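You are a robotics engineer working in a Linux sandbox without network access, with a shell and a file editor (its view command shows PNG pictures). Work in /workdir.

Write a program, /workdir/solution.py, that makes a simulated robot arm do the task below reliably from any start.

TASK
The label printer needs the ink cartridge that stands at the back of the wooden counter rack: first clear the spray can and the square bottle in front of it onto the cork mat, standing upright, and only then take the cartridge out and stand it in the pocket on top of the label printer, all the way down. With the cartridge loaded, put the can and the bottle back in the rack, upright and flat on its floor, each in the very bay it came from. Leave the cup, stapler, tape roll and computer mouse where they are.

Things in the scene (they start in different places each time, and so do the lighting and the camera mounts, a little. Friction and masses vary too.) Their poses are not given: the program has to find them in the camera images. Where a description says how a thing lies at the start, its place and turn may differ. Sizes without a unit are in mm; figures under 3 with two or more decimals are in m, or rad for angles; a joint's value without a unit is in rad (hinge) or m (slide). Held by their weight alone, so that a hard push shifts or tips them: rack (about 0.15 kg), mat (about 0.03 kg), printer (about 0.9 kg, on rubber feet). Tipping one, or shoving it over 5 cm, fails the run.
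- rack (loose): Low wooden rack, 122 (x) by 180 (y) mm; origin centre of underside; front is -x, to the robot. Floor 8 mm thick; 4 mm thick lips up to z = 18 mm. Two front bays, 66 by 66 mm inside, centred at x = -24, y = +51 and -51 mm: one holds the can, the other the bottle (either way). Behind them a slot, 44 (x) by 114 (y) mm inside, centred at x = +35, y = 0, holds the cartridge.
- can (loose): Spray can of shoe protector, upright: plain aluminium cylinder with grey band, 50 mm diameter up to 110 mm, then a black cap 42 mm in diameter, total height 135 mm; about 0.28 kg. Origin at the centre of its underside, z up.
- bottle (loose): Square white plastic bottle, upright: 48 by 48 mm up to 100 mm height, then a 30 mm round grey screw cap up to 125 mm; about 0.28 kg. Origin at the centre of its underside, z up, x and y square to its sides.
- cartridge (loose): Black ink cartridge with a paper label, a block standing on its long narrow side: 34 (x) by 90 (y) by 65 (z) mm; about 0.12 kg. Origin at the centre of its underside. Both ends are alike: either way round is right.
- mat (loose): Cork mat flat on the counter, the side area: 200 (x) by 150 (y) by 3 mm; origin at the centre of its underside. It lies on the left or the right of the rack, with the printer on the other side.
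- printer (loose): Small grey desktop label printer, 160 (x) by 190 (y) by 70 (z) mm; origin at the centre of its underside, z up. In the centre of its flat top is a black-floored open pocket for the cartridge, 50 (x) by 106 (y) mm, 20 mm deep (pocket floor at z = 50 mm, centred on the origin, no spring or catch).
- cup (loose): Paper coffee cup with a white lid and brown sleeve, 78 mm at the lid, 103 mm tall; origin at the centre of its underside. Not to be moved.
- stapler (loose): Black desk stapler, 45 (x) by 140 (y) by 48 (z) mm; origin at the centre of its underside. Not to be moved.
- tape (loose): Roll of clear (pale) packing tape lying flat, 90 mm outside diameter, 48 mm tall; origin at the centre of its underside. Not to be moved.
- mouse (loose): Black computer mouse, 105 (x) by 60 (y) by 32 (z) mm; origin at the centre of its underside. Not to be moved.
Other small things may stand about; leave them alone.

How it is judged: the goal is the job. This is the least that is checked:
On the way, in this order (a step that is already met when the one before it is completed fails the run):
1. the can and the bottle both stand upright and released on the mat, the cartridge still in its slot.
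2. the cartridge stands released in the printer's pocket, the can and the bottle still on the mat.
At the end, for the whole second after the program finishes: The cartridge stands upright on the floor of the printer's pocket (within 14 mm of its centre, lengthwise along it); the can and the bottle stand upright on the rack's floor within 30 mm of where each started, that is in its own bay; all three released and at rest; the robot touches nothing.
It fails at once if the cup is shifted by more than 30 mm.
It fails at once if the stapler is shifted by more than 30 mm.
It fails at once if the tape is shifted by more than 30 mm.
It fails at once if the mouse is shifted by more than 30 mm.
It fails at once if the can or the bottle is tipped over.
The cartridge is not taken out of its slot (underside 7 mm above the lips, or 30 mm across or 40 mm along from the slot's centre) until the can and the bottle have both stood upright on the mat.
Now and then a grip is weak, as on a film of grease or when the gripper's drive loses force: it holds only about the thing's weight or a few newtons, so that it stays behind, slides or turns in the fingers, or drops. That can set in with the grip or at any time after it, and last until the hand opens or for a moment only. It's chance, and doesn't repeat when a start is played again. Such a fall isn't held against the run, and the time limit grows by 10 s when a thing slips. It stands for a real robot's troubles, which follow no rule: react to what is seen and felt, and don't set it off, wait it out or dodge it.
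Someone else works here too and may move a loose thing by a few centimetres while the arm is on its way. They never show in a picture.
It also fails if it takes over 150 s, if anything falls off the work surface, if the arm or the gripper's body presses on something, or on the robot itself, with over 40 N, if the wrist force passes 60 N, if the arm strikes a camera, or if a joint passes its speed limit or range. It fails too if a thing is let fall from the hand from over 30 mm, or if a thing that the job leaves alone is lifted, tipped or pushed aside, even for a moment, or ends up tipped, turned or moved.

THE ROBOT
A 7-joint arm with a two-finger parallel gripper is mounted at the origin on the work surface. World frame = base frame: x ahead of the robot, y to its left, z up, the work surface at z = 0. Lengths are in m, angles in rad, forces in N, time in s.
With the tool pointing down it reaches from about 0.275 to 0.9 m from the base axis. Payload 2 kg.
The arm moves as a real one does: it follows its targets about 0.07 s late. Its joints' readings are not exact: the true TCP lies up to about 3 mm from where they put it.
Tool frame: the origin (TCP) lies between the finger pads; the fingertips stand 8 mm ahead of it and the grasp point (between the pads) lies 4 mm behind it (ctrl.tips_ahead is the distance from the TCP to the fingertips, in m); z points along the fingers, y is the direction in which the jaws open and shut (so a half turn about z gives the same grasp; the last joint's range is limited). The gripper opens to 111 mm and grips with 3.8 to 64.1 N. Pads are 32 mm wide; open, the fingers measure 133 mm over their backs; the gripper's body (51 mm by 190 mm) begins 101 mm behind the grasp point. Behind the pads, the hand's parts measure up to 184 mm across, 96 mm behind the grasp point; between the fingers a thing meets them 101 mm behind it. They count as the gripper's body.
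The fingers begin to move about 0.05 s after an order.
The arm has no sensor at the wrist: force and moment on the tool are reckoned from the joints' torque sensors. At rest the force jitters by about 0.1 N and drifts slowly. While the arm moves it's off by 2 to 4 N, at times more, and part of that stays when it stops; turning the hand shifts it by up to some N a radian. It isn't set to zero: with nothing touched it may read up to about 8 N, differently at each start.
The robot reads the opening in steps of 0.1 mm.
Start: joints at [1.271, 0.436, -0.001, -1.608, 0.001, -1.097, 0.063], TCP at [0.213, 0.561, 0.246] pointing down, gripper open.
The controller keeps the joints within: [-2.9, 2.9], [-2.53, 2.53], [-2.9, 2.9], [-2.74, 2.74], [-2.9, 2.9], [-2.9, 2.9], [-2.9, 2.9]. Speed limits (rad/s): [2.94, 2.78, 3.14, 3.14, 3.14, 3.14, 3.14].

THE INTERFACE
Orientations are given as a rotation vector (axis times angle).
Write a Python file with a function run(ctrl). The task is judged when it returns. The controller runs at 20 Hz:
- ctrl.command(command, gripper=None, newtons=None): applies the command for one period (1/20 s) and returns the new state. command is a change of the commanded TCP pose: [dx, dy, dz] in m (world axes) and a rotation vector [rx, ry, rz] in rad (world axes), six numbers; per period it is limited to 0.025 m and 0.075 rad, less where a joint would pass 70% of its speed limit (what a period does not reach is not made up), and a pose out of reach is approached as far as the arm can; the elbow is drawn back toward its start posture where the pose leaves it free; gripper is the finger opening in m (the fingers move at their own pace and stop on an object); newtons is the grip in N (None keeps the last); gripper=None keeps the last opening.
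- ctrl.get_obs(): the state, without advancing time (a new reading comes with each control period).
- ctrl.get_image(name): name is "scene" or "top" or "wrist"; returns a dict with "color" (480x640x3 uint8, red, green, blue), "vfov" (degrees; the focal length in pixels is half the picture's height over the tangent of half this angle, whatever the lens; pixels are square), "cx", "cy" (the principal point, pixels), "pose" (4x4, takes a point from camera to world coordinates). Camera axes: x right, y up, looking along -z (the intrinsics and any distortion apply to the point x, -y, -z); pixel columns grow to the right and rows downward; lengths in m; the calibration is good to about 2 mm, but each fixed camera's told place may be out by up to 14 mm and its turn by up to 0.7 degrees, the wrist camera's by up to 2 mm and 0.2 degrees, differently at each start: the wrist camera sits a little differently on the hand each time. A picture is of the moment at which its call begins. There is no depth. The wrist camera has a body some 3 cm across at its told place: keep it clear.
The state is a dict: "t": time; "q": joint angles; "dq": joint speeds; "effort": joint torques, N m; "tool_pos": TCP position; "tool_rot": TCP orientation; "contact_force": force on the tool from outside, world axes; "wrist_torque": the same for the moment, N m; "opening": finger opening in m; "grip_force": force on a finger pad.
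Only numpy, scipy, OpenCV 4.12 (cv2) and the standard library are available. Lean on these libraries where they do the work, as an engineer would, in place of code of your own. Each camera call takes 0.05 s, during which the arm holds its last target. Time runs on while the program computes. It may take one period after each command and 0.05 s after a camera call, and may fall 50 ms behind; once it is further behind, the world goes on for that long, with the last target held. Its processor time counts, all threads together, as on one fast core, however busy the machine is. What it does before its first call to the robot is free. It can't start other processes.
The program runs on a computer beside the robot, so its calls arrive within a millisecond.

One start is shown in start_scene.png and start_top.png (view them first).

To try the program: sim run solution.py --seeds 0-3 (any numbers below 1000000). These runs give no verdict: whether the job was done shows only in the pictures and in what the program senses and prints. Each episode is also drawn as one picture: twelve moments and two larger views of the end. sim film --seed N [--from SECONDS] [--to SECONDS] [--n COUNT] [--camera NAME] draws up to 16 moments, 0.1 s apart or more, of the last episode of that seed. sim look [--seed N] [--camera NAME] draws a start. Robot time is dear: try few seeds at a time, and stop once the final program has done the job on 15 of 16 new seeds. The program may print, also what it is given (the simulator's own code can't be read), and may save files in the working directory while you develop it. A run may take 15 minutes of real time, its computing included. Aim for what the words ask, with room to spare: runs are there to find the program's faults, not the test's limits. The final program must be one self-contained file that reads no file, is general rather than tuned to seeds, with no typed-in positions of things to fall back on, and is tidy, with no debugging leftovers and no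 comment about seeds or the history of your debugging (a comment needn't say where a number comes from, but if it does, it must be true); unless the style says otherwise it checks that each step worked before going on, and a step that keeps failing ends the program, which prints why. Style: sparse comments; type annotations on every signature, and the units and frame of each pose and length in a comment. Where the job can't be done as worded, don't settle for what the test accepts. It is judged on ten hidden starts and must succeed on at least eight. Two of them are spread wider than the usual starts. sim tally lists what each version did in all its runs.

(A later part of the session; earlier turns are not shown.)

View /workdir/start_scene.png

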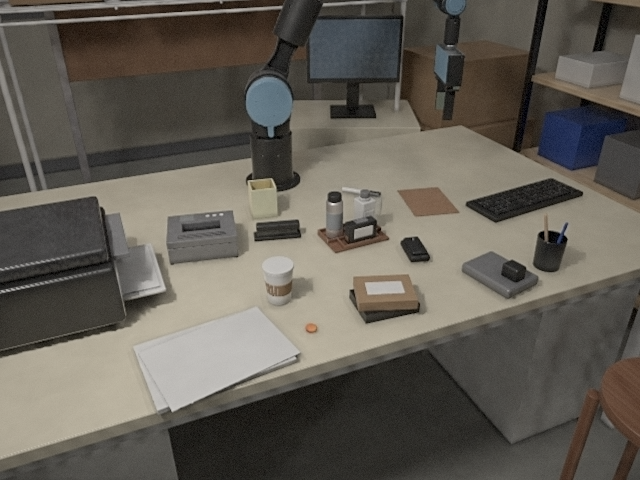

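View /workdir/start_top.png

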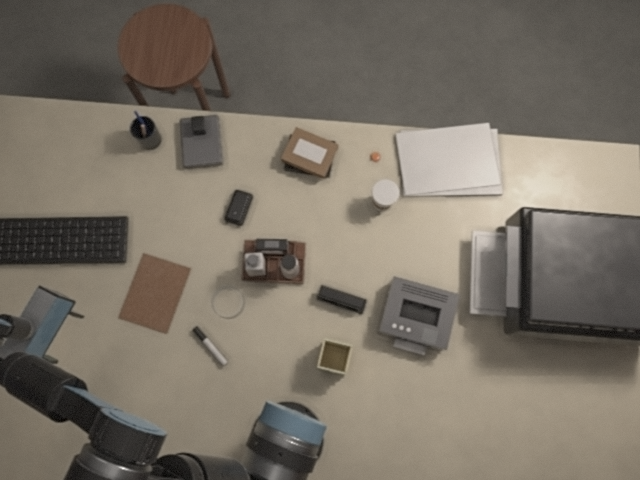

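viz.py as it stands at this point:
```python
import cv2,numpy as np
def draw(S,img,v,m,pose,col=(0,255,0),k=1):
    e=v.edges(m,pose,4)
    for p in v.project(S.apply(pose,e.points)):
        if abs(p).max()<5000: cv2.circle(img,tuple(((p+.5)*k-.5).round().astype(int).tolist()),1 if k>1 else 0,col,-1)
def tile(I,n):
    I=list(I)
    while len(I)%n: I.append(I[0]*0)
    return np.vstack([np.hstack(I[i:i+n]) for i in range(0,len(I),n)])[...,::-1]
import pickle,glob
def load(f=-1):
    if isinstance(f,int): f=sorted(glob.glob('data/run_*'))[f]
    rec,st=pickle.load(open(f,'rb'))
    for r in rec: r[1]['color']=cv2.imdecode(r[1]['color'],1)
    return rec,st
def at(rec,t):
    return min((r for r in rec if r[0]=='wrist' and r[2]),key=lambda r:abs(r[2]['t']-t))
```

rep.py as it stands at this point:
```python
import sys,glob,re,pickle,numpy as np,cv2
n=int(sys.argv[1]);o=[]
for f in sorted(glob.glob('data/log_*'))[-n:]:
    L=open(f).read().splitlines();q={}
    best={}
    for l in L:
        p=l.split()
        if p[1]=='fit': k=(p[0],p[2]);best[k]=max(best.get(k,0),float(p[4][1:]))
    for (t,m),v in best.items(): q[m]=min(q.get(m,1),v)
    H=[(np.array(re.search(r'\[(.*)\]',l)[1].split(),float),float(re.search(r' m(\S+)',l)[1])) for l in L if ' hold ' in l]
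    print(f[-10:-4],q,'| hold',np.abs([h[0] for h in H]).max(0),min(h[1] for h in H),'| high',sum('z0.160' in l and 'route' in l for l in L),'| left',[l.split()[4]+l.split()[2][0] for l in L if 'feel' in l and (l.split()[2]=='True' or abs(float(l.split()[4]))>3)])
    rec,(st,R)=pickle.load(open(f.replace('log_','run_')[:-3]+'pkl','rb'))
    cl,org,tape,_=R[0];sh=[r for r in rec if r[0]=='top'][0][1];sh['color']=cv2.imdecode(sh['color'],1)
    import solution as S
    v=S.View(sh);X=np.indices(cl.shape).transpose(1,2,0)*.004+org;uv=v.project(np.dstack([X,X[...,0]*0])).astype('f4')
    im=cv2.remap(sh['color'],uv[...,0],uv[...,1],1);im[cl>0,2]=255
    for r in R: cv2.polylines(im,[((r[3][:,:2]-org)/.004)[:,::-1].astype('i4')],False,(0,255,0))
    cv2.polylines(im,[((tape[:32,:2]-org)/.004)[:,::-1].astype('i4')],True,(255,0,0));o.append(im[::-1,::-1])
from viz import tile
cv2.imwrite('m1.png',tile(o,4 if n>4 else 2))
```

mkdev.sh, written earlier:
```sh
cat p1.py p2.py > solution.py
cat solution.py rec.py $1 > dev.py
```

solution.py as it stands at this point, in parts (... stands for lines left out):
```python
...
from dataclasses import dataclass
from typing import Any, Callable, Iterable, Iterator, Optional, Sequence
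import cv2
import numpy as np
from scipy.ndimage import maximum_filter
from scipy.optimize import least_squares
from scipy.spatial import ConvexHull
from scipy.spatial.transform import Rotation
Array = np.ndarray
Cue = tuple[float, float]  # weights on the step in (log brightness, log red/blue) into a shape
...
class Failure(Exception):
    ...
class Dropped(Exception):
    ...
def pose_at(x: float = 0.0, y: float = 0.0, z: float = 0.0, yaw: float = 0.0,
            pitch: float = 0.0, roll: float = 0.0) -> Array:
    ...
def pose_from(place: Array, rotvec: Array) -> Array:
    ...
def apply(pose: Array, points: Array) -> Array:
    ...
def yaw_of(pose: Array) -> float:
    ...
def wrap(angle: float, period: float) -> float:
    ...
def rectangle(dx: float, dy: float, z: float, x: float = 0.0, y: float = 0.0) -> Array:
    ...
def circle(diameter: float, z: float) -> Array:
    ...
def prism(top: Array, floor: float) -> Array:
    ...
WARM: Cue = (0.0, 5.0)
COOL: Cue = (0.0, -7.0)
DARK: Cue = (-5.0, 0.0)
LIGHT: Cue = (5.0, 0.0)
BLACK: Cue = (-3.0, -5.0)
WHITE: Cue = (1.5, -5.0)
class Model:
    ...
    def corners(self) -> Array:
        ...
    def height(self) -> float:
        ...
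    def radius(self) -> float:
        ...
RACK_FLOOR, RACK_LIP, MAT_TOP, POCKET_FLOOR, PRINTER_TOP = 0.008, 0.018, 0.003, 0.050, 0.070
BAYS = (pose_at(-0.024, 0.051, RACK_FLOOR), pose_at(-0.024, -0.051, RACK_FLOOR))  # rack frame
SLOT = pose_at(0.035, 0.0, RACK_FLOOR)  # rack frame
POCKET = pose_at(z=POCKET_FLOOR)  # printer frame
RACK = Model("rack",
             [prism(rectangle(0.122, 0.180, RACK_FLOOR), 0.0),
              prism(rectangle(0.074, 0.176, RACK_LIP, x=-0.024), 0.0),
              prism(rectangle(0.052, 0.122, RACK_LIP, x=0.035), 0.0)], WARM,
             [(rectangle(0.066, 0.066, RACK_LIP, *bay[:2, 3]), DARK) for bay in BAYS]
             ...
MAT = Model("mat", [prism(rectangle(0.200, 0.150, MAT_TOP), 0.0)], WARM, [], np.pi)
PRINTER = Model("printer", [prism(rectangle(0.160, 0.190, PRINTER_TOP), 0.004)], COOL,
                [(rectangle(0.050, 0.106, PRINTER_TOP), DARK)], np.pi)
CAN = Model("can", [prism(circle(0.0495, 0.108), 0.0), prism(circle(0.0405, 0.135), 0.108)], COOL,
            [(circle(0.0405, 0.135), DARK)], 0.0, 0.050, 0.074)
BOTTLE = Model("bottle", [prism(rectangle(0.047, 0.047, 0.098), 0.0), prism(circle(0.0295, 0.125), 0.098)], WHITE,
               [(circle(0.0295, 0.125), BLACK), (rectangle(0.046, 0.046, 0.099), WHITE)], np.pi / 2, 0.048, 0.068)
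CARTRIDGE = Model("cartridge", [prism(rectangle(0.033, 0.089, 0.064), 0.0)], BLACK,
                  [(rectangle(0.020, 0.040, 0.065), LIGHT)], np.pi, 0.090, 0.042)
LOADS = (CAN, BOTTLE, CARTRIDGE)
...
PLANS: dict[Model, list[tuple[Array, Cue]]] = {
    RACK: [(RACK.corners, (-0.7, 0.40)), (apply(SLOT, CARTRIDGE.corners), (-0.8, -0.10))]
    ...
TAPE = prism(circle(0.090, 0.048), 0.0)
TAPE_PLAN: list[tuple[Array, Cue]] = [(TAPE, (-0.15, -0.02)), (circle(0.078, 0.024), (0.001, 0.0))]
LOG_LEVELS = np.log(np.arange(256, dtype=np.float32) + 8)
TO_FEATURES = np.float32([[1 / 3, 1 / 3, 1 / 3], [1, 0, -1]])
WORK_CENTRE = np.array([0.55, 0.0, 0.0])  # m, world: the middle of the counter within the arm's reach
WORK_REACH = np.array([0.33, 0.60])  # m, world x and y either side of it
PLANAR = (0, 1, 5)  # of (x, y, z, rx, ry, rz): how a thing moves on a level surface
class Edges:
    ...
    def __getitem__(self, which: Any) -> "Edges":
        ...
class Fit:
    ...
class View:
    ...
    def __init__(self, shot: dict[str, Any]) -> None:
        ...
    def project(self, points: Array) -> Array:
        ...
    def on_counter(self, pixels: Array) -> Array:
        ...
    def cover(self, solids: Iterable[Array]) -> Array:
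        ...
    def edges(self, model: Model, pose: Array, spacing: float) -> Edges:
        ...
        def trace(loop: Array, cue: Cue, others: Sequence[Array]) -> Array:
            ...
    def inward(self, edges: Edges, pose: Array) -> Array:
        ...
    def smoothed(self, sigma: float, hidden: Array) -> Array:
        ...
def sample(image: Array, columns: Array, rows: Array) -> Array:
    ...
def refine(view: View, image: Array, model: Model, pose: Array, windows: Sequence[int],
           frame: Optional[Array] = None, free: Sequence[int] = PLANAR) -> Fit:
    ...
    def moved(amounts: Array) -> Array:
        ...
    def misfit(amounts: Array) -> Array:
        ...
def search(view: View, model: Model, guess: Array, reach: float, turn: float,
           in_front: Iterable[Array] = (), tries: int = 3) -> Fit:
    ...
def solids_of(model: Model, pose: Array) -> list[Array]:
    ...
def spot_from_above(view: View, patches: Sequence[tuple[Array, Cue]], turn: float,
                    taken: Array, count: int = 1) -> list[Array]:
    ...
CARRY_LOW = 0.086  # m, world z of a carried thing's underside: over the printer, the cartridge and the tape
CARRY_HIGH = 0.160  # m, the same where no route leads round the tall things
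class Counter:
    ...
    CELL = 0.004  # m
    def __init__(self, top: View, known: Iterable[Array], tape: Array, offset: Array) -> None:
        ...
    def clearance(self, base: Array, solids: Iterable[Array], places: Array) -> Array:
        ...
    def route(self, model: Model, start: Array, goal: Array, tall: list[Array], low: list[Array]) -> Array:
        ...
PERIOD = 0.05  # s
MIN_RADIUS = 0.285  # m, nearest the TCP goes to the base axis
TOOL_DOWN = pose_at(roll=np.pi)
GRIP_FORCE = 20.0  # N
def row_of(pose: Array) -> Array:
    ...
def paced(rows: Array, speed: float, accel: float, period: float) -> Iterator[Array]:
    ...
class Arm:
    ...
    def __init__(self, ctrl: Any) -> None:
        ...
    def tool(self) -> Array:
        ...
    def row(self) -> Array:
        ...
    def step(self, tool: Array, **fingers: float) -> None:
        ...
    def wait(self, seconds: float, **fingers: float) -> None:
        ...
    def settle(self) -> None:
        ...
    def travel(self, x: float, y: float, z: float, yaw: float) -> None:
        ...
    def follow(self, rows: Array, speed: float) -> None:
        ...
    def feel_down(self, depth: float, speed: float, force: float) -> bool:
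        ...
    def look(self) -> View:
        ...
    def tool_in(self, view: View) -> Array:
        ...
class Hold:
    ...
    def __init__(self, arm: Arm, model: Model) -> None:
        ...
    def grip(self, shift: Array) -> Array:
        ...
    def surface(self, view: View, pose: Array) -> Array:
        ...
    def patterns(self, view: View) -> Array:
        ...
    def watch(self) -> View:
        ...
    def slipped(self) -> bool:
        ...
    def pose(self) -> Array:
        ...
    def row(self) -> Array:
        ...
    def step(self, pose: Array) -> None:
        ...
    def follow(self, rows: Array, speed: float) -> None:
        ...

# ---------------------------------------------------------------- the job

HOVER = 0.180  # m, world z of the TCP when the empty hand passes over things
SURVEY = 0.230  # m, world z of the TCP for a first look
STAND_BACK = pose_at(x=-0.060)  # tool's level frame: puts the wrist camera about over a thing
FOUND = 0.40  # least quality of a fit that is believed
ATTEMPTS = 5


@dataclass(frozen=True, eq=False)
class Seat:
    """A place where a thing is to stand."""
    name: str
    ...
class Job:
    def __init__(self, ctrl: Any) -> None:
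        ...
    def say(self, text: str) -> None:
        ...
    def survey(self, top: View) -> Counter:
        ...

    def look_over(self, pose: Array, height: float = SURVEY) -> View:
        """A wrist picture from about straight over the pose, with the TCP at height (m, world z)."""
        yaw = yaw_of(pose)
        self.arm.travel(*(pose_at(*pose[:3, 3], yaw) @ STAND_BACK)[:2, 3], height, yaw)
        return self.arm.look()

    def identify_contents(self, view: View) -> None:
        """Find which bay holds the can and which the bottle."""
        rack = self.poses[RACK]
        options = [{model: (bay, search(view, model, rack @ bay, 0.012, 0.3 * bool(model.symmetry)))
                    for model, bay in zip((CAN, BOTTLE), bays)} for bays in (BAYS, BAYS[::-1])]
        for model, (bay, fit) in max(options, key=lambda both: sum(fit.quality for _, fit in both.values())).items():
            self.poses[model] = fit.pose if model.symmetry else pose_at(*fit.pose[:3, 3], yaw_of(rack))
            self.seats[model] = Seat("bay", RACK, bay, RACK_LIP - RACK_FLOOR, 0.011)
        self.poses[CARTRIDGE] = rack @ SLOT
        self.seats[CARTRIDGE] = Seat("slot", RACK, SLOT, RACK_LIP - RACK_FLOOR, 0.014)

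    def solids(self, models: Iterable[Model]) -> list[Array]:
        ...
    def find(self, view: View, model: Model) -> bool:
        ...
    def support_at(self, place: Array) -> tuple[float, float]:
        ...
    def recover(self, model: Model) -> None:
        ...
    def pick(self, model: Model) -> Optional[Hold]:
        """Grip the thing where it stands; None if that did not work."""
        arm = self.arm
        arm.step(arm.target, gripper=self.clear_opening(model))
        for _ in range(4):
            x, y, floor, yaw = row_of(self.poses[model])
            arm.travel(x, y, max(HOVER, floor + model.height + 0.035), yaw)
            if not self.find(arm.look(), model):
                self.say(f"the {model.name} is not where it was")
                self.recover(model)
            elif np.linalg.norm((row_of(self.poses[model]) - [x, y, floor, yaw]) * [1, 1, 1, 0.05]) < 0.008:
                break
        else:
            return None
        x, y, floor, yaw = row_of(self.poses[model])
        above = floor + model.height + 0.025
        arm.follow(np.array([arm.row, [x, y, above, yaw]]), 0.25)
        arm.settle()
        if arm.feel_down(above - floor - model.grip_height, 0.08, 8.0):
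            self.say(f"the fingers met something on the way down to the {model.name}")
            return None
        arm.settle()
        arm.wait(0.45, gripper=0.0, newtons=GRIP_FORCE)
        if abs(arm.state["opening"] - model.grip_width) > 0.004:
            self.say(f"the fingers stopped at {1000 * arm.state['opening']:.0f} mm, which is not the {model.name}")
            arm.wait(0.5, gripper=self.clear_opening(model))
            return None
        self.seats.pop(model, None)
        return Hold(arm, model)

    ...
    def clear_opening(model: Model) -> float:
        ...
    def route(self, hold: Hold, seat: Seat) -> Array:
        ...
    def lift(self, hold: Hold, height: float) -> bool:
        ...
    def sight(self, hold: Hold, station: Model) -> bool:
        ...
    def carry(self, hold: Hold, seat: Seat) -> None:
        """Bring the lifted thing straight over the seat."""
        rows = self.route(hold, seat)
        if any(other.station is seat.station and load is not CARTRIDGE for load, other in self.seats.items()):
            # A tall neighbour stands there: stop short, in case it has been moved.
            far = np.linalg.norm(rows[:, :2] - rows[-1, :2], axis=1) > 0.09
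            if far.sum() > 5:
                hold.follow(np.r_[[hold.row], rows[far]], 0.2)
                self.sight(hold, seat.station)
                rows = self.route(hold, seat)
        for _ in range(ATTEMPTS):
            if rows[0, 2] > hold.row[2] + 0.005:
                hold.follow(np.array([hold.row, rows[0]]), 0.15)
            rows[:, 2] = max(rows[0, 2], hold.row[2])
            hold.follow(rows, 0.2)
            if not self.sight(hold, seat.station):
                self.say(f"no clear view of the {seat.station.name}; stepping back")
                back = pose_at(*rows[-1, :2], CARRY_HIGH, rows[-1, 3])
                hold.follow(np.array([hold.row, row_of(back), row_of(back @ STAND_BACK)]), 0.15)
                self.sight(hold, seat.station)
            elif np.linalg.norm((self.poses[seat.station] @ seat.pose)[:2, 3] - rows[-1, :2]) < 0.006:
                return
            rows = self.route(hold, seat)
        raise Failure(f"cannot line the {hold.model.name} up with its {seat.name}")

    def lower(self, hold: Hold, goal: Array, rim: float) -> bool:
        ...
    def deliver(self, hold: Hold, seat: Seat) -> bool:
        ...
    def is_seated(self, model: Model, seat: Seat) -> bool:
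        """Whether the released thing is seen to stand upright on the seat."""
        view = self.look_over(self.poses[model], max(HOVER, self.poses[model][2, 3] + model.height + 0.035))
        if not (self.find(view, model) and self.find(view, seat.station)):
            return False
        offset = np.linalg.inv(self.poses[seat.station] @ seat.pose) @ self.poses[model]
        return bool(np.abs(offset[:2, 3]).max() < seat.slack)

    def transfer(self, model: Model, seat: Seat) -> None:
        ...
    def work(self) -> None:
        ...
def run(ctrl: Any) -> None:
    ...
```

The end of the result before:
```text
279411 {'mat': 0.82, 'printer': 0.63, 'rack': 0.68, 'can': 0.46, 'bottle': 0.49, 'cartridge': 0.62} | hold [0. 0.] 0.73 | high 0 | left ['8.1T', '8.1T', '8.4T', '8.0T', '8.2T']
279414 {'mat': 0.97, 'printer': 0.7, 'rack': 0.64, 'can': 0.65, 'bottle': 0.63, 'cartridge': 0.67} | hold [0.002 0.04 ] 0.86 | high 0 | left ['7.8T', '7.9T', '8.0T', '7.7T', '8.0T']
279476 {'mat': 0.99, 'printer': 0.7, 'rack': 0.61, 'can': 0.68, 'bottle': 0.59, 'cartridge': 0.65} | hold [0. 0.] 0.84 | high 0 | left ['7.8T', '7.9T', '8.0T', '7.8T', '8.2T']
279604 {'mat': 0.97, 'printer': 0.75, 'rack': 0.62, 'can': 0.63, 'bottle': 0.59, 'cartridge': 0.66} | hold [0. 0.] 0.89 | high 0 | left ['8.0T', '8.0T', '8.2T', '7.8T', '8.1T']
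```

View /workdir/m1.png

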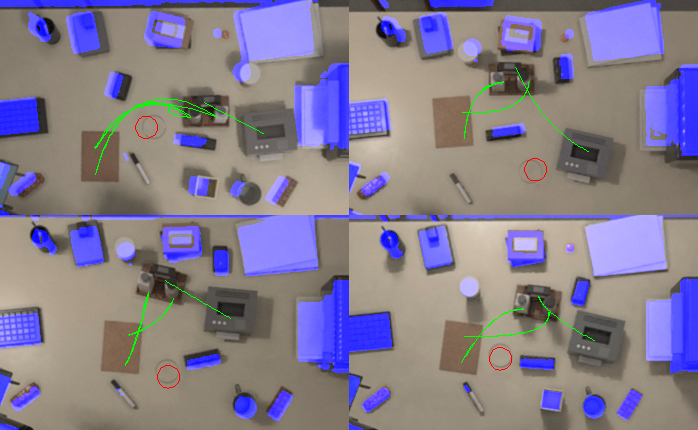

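```bash
cd /workdir; grep -E "fit (can|bottle)" data/log_*279411.txt | grep -v r0.070
cat > z.py <<'E'
import solution as S,sys
from viz import *
f=glob.glob('data/log_*%s.txt'%sys.argv[1])[0]
rec,_=load(f.replace('log_','run_')[:-3]+'pkl');o=[]
M={m.name:m for m in (S.CAN,S.BOTTLE,S.CARTRIDGE,S.RACK,S.MAT,S.PRINTER)}
import re
for l in open(f):
    p=l.split()
    if p[1]=='fit' and float(p[4][1:])<float(sys.argv[2]) and float(p[3][1:])>.05:
        r=min((r for r in rec if r[0]=='wrist' and r[2]),key=lambda r:abs(r[2]['t']-float(p[0])))
        v=S.View(r[1]);m=M[p[2]];P=S.pose_at(*map(float,re.search(r'\[(.*?)\]',l)[1].split()),float(p[p.index('yaw')+1]))
        c=v.project(S.apply(P,np.array([0,0,m.height*.6])));k=3 if m in S.LOADS else 1.2
        img=cv2.resize(r[1]['color'],None,fx=k,fy=k,interpolation=2);draw(S,img,v,m,P,k=k)
        img=cv2.getRectSubPix(img,(360,360),(c*k).tolist());cv2.putText(img,' '.join(p[:5:2]),(5,20),0,.6,(255,0,0),2);o.append(img)
cv2.imwrite('m1.png',tile(o[:12],4))
E
python3 z.py 279411 .66
cat > inj1.py <<'E'
exec(open('inj.py').read())
HOOK.append(_mk({1:(16,2),2:(5,2),4:(16,1),5:(18,3),6:(16,3)}))
E
cat inj.py > i.py; echo "HOOK.append(_mk({1:(16,2),2:(5,2),4:(16,1),5:(18,2),6:(16,2)}))" >> i.py; sh mkdev.sh i.py; sim run dev.py --seeds 3; grep -E "hold|feel" $(ls data/log_* | tail -1) | awk '{k=$3$4$5; sub(/m.*/,"",k); if(k!=p||$2=="feel")print; p=k}'
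```

View /workdir/m1.png

```text
  8.29 fit can       r0.012 q0.57 [ 0.5107 -0.0683  0.008 ] yaw -0.126 d [ 0.6 -4.8]
  8.29 fit bottle    r0.012 q0.76 [ 0.5143 -0.1659  0.008 ] yaw -0.021 d [ 1.5 -0.3]
  8.29 fit can       r0.012 q0.32 [ 0.5147 -0.1653  0.008 ] yaw -0.206 d [1.9 0.2]
  8.29 fit bottle    r0.012 q0.31 [ 0.5095 -0.0582  0.008 ] yaw 0.285 d [-0.6  5.4]
  9.43 fit can       r0.012 q0.46 [ 0.5144 -0.0673  0.008 ] yaw -0.061 d [3.7 1.1]
 20.10 fit can       r0.012 q0.83 [0.2805 0.315  0.003 ] yaw 0.054 d [-3.5 -0.6]
 22.25 fit bottle    r0.012 q0.49 [ 0.5142 -0.1681  0.008 ] yaw -0.020 d [-0.1 -2.2]
 34.10 fit bottle    r0.012 q0.64 [0.3883 0.314  0.003 ] yaw -0.038 d [ 0.1 -0.1]
 50.62 fit bottle    r0.012 q0.73 [0.3874 0.3123 0.003 ] yaw 0.019 d [-0.9 -1.7]
 62.32 fit bottle    r0.012 q0.60 [ 0.5156 -0.1671  0.008 ] yaw 0.035 d [ 2.7 -0.4]
 64.66 fit can       r0.012 q0.66 [0.2807 0.3142 0.003 ] yaw 0.035 d [0.2 0.4]
 77.03 fit can       r0.012 q0.81 [ 0.5116 -0.0647  0.008 ] yaw -0.023 d [ 0.4 -0.6]
seed 3: ran (17.72 s, 4.07 s of it while the program computed)
  peaks (forces smoothed over 0.04 s; joint_speed as a share of its limit): {'wrist_N': 4.44, 'joint_speed': 0.36}; upsets: ['mat was moved 25 mm at 6.5 s']
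  printed:
    REC data/run_1799223580420
    INJECT 13.9667 [ 0.476 -0.178  0.16 ] 2
      14.5 s  the can has dropped
    stopped: the can does not stand upright anywhere near where it was lost
seed 3 drawn, picture: /workdir/pics/film_32_3.png
1 run
 11.87 feel False left 0.7 mm
 12.57 hold [0. 0.] m0.98 open 0.0495 g20.0 z0.082 fz-4.8
 14.17 hold [0.024 0.   ] m0.84 open 0.0506 g0.0 z0.161 fz0.3
```

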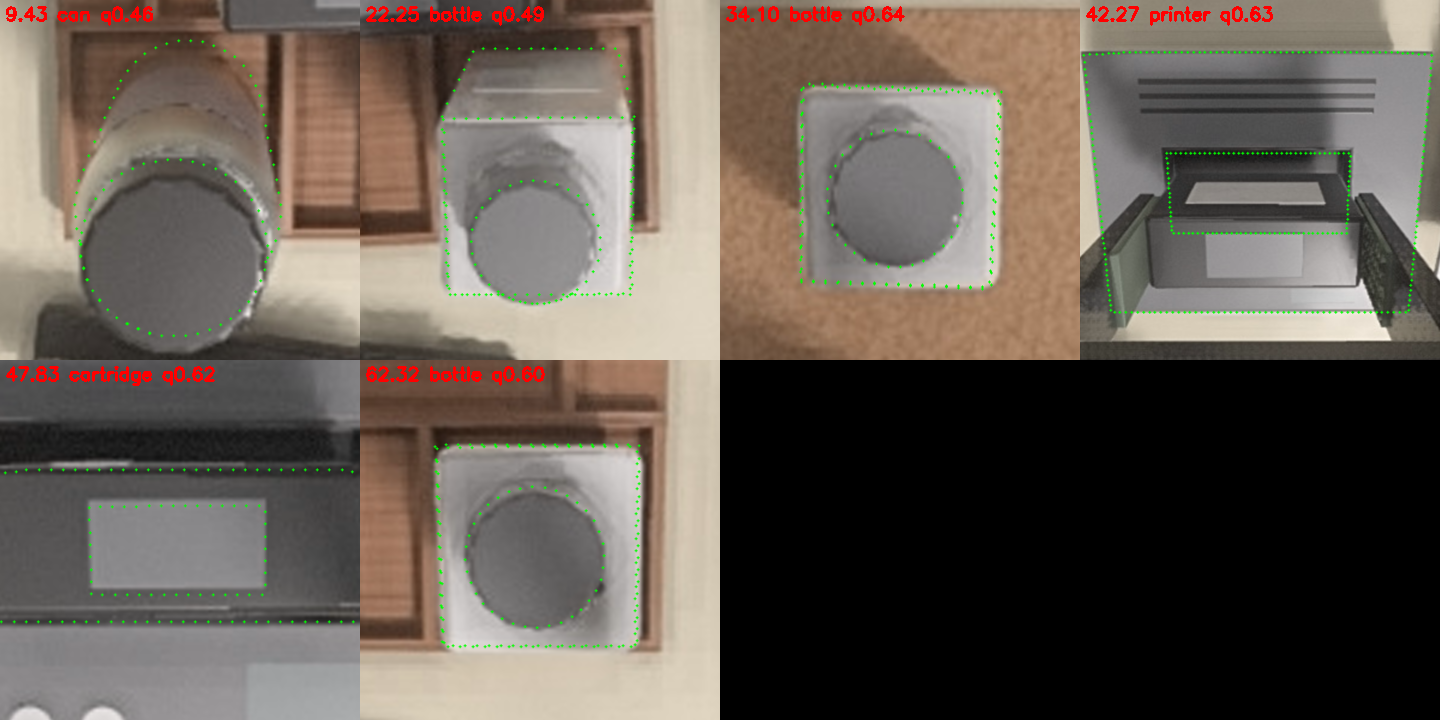

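```bash
cd /workdir; tail -8 $(ls data/log_* | tail -1); sim film --seed 3 --from 13.9 --to 15.4 --n 12 --camera wrist;  python3 -c "
from viz import *
rec,_=load();cv2.imwrite('m1.png',rec[-1][1]['color'][...,::-1])"; ls -t pics | head -1
```

View /workdir/m1.png

```text
 13.77 hold [0. 0.] m0.92 open 0.0495 g20.0 z0.160 fz-2.5
 13.87 hold [0. 0.] m0.91 open 0.0495 g20.0 z0.160 fz-3.5
 13.97 hold [0. 0.] m0.90 open 0.0495 g20.0 z0.160 fz-2.8
 14.07 hold [0. 0.] m0.87 open 0.0495 g20.0 z0.161 fz-3.3
 14.17 hold [0.024 0.   ] m0.84 open 0.0506 g0.0 z0.161 fz0.3
 14.27 hold [0.024 0.   ] m-0.13 open 0.0508 g0.0 z0.160 fz-2.4
 14.37 hold [0.024 0.   ] m0.05 open 0.0328 g0.0 z0.167 fz-1.4
 16.37 fit can       r0.150 q0.25 [ 0.4506 -0.3532  0.003 ] yaw -0.141 d [ 38.  -87.2]
picture: /workdir/pics/part_0_3.png
part_0_3.png
```

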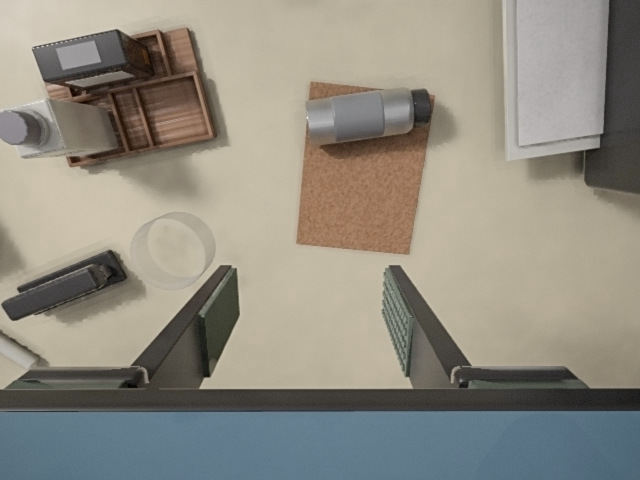

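```bash
cd /workdir; sim film --seed 3 --from 14.1 --to 15.2 --n 12 --camera scene; ls -t pics | head -1
```

View /workdir/pics/part_0_3.png

```text
picture: /workdir/pics/part_1_3.png
part_1_3.png
```

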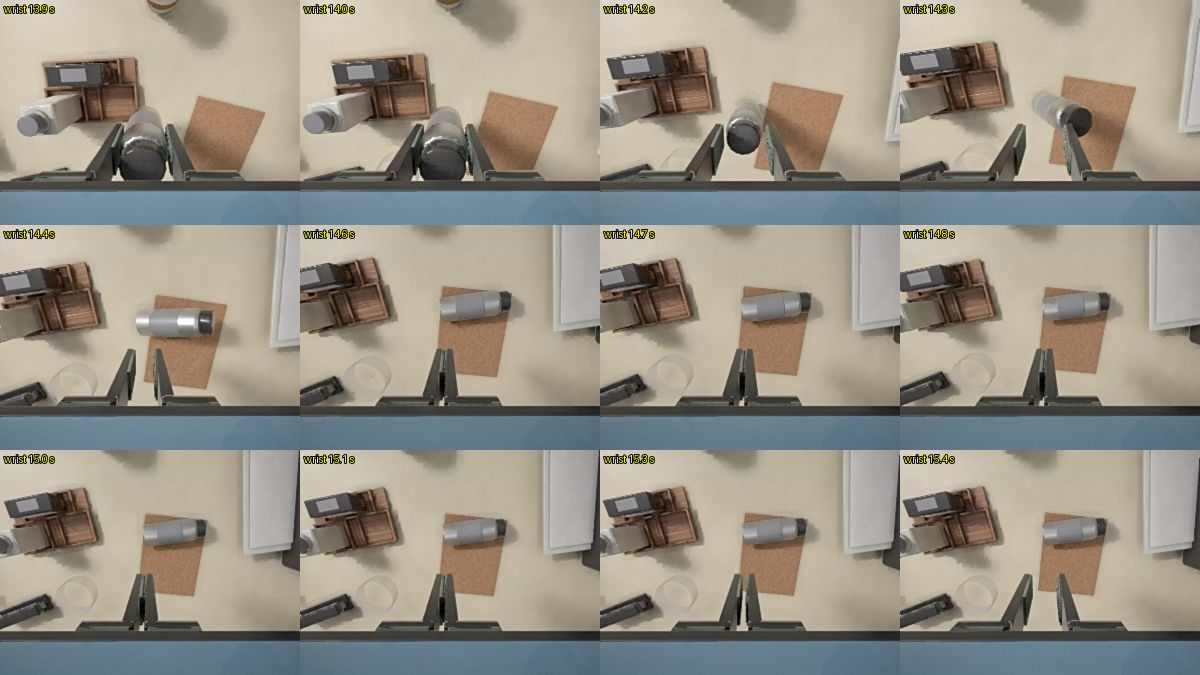

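```bash
cd /workdir; python3 - <<'E'
s=open('p2.py').read()
def R(a,b):
    global s
    assert s.count(a)>=1,a
    s=s.replace(a,b)
R('''            x, y, floor, yaw = row_of(self.poses[model])
            arm.travel(x, y, max(HOVER, floor + model.height + 0.035), yaw)
            if not self.find(arm.look(), model):''','''            expected = self.poses[model]
            if not self.find(self.look_at(model), model):''')
R("np.linalg.norm((row_of(self.poses[model]) - [x, y, floor, yaw]) * [1, 1, 1, 0.05]) < 0.008","np.linalg.norm((self.poses[model] - expected)[:3, 3]) < 0.012")
R('''        arm.follow(np.array([arm.row, [x, y, above, yaw]]), 0.25)
        arm.settle()
''','''        arm.travel(x, y, arm.row[2], yaw)
        if arm.row[2] > above + 0.03:
            arm.travel(x, y, above, yaw)
''')
R("arm.feel_down(above - floor","arm.feel_down(arm.row[2] - floor")
R('''        view = self.look_over(self.poses[model], max(HOVER, self.poses[model][2, 3] + model.height + 0.035))
''','''        view = self.look_at(model)
''')
R('''    def identify_contents''','''    def look_at(self, model: Model) -> View:
        """A close wrist picture of the thing from about straight above."""
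        return self.look_over(self.poses[model], max(HOVER, self.poses[model][2, 3] + model.height + 0.035))

    def identify_contents''')
R("rows[far]], 0.2)","rows[far]], CARRY_SPEED)");R("hold.follow(rows, 0.2)","hold.follow(rows, CARRY_SPEED)")
R("ATTEMPTS = 5","CARRY_SPEED = 0.15  # m/s\nATTEMPTS = 5")
open('p2.py','w').write(s)
E
sh mkdev.sh; time sim run dev.py --seeds 100-107 2>&1 | grep -vE "stands in|drawn|printed"; python3 rep.py 8
```

View /workdir/m1.png

```text
seed 100: ran (80.19 s, 5.04 s of it while the program computed)
  peaks (forces smoothed over 0.04 s; joint_speed as a share of its limit): {'wrist_N': 19.93, 'joint_speed': 0.41}
    REC data/run_1799223669762
      78.3 s  done
seed 101: ran (83.26 s, 6.36 s of it while the program computed)
  peaks (forces smoothed over 0.04 s; joint_speed as a share of its limit): {'wrist_N': 17.4, 'joint_speed': 0.51}
    REC data/run_1799223669665
      81.2 s  done
seed 102: ran (82.84 s, 5.44 s of it while the program computed)
  peaks (forces smoothed over 0.04 s; joint_speed as a share of its limit): {'wrist_N': 24.51, 'joint_speed': 0.46}; upsets: ['mat was moved 26 mm at 5.9 s']
    REC data/run_1799223669666
      80.7 s  done
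seed 103: ran (81.7 s, 5.85 s of it while the program computed)
  peaks (forces smoothed over 0.04 s; joint_speed as a share of its limit): {'wrist_N': 24.28, 'joint_speed': 0.45}; upsets: ['mat was moved 18 mm at 6.4 s']
    REC data/run_1799223669682
      79.7 s  done
seed 104: ran (75.89 s, 6.19 s of it while the program computed)
  peaks (forces smoothed over 0.04 s; joint_speed as a share of its limit): {'wrist_N': 16.2, 'joint_speed': 0.41}
    REC data/run_1799223885661
      74.1 s  done
seed 105: ran (74.46 s, 6.26 s of it while the program computed)
  peaks (forces smoothed over 0.04 s; joint_speed as a share of its limit): {'wrist_N': 13.43, 'joint_speed': 0.35}; upsets: ['mat was moved 29 mm at 17.3 s']
    REC data/run_1799223886917
      56.9 s  the fingers stopped at 9 mm, which is not the cartridge
      62.0 s  the fingers stopped at 9 mm, which is not the cartridge
      67.2 s  the fingers stopped at 9 mm, which is not the cartridge
      72.4 s  the fingers stopped at 9 mm, which is not the cartridge
    stopped: the cartridge is still not in its pocket after 5 attempts
seed 106: ran (81.08 s, 6.88 s of it while the program computed)
  peaks (forces smoothed over 0.04 s; joint_speed as a share of its limit): {'wrist_N': 21.45, 'joint_speed': 0.44}
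    REC data/run_1799223889706
      78.9 s  done
seed 107: ran (75.55 s, 5.6 s of it while the program computed)
  peaks (forces smoothed over 0.04 s; joint_speed as a share of its limit): {'wrist_N': 24.53, 'joint_speed': 0.45}
    REC data/run_1799224000682
      73.7 s  done
8 run
669665 {'mat': 0.97, 'printer': 0.48, 'rack': 0.59, 'can': 0.66, 'bottle': 0.5, 'cartridge': 0.75} | hold [0. 0.] 0.86 | high 0 | left ['7.9T', '7.9T', '8.1T', '7.9T', '8.0T']
669666 {'printer': 0.63, 'mat': 0.91, 'rack': 0.63, 'can': 0.71, 'bottle': 0.66, 'cartridge': 0.59} | hold [0. 0.] 0.92 | high 0 | left ['8.0T', '7.8T', '8.1T', '8.2T', '8.2T']
669682 {'printer': 0.6, 'mat': 0.95, 'rack': 0.69, 'can': 0.69, 'bottle': 0.46, 'cartridge': 0.58} | hold [0. 0.] 0.73 | high 0 | left ['8.0T', '8.0T', '7.7T', '8.1T', '8.2T']
669762 {'printer': 0.56, 'mat': 0.99, 'rack': 0.69, 'can': 0.53, 'bottle': 0.68, 'cartridge': 0.49} | hold [0. 0.] 0.52 | high 0 | left ['8.1T', '7.8T', '8.1T', '8.0T', '7.9T']
885661 {'mat': 1, 'printer': 0.44, 'rack': 0.55, 'can': 0.68, 'bottle': 0.53, 'cartridge': 0.72} | hold [0. 0.] 0.92 | high 0 | left ['7.9T', '8.1T', '8.1T', '7.5T', '7.6T']
886917 {'printer': 0.7, 'mat': 0.71, 'rack': 0.65, 'can': 0.79, 'bottle': 0.48, 'cartridge': 0.54} | hold [0. 0.] 0.88 | high 0 | left ['7.9T', '7.8T', '8.1T']
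889706 {'printer': 0.58, 'mat': 0.68, 'rack': 0.68, 'can': 0.58, 'bottle': 0.47, 'cartridge': 0.53} | hold [0. 0.] 0.89 | high 0 | left ['8.0T', '7.6T', '7.9T', '8.1T', '8.2T']
000682 {'mat': 0.95, 'printer': 0.48, 'rack': 0.67, 'can': 0.73, 'bottle': 0.63, 'cartridge': 0.64} | hold [0. 0.] 0.77 | high 0 | left ['7.8T', '8.0T', '8.1T', '8.0T', '8.2T']

real	8m6.435s
user	0m0.040s
sys	0m0.020s
```

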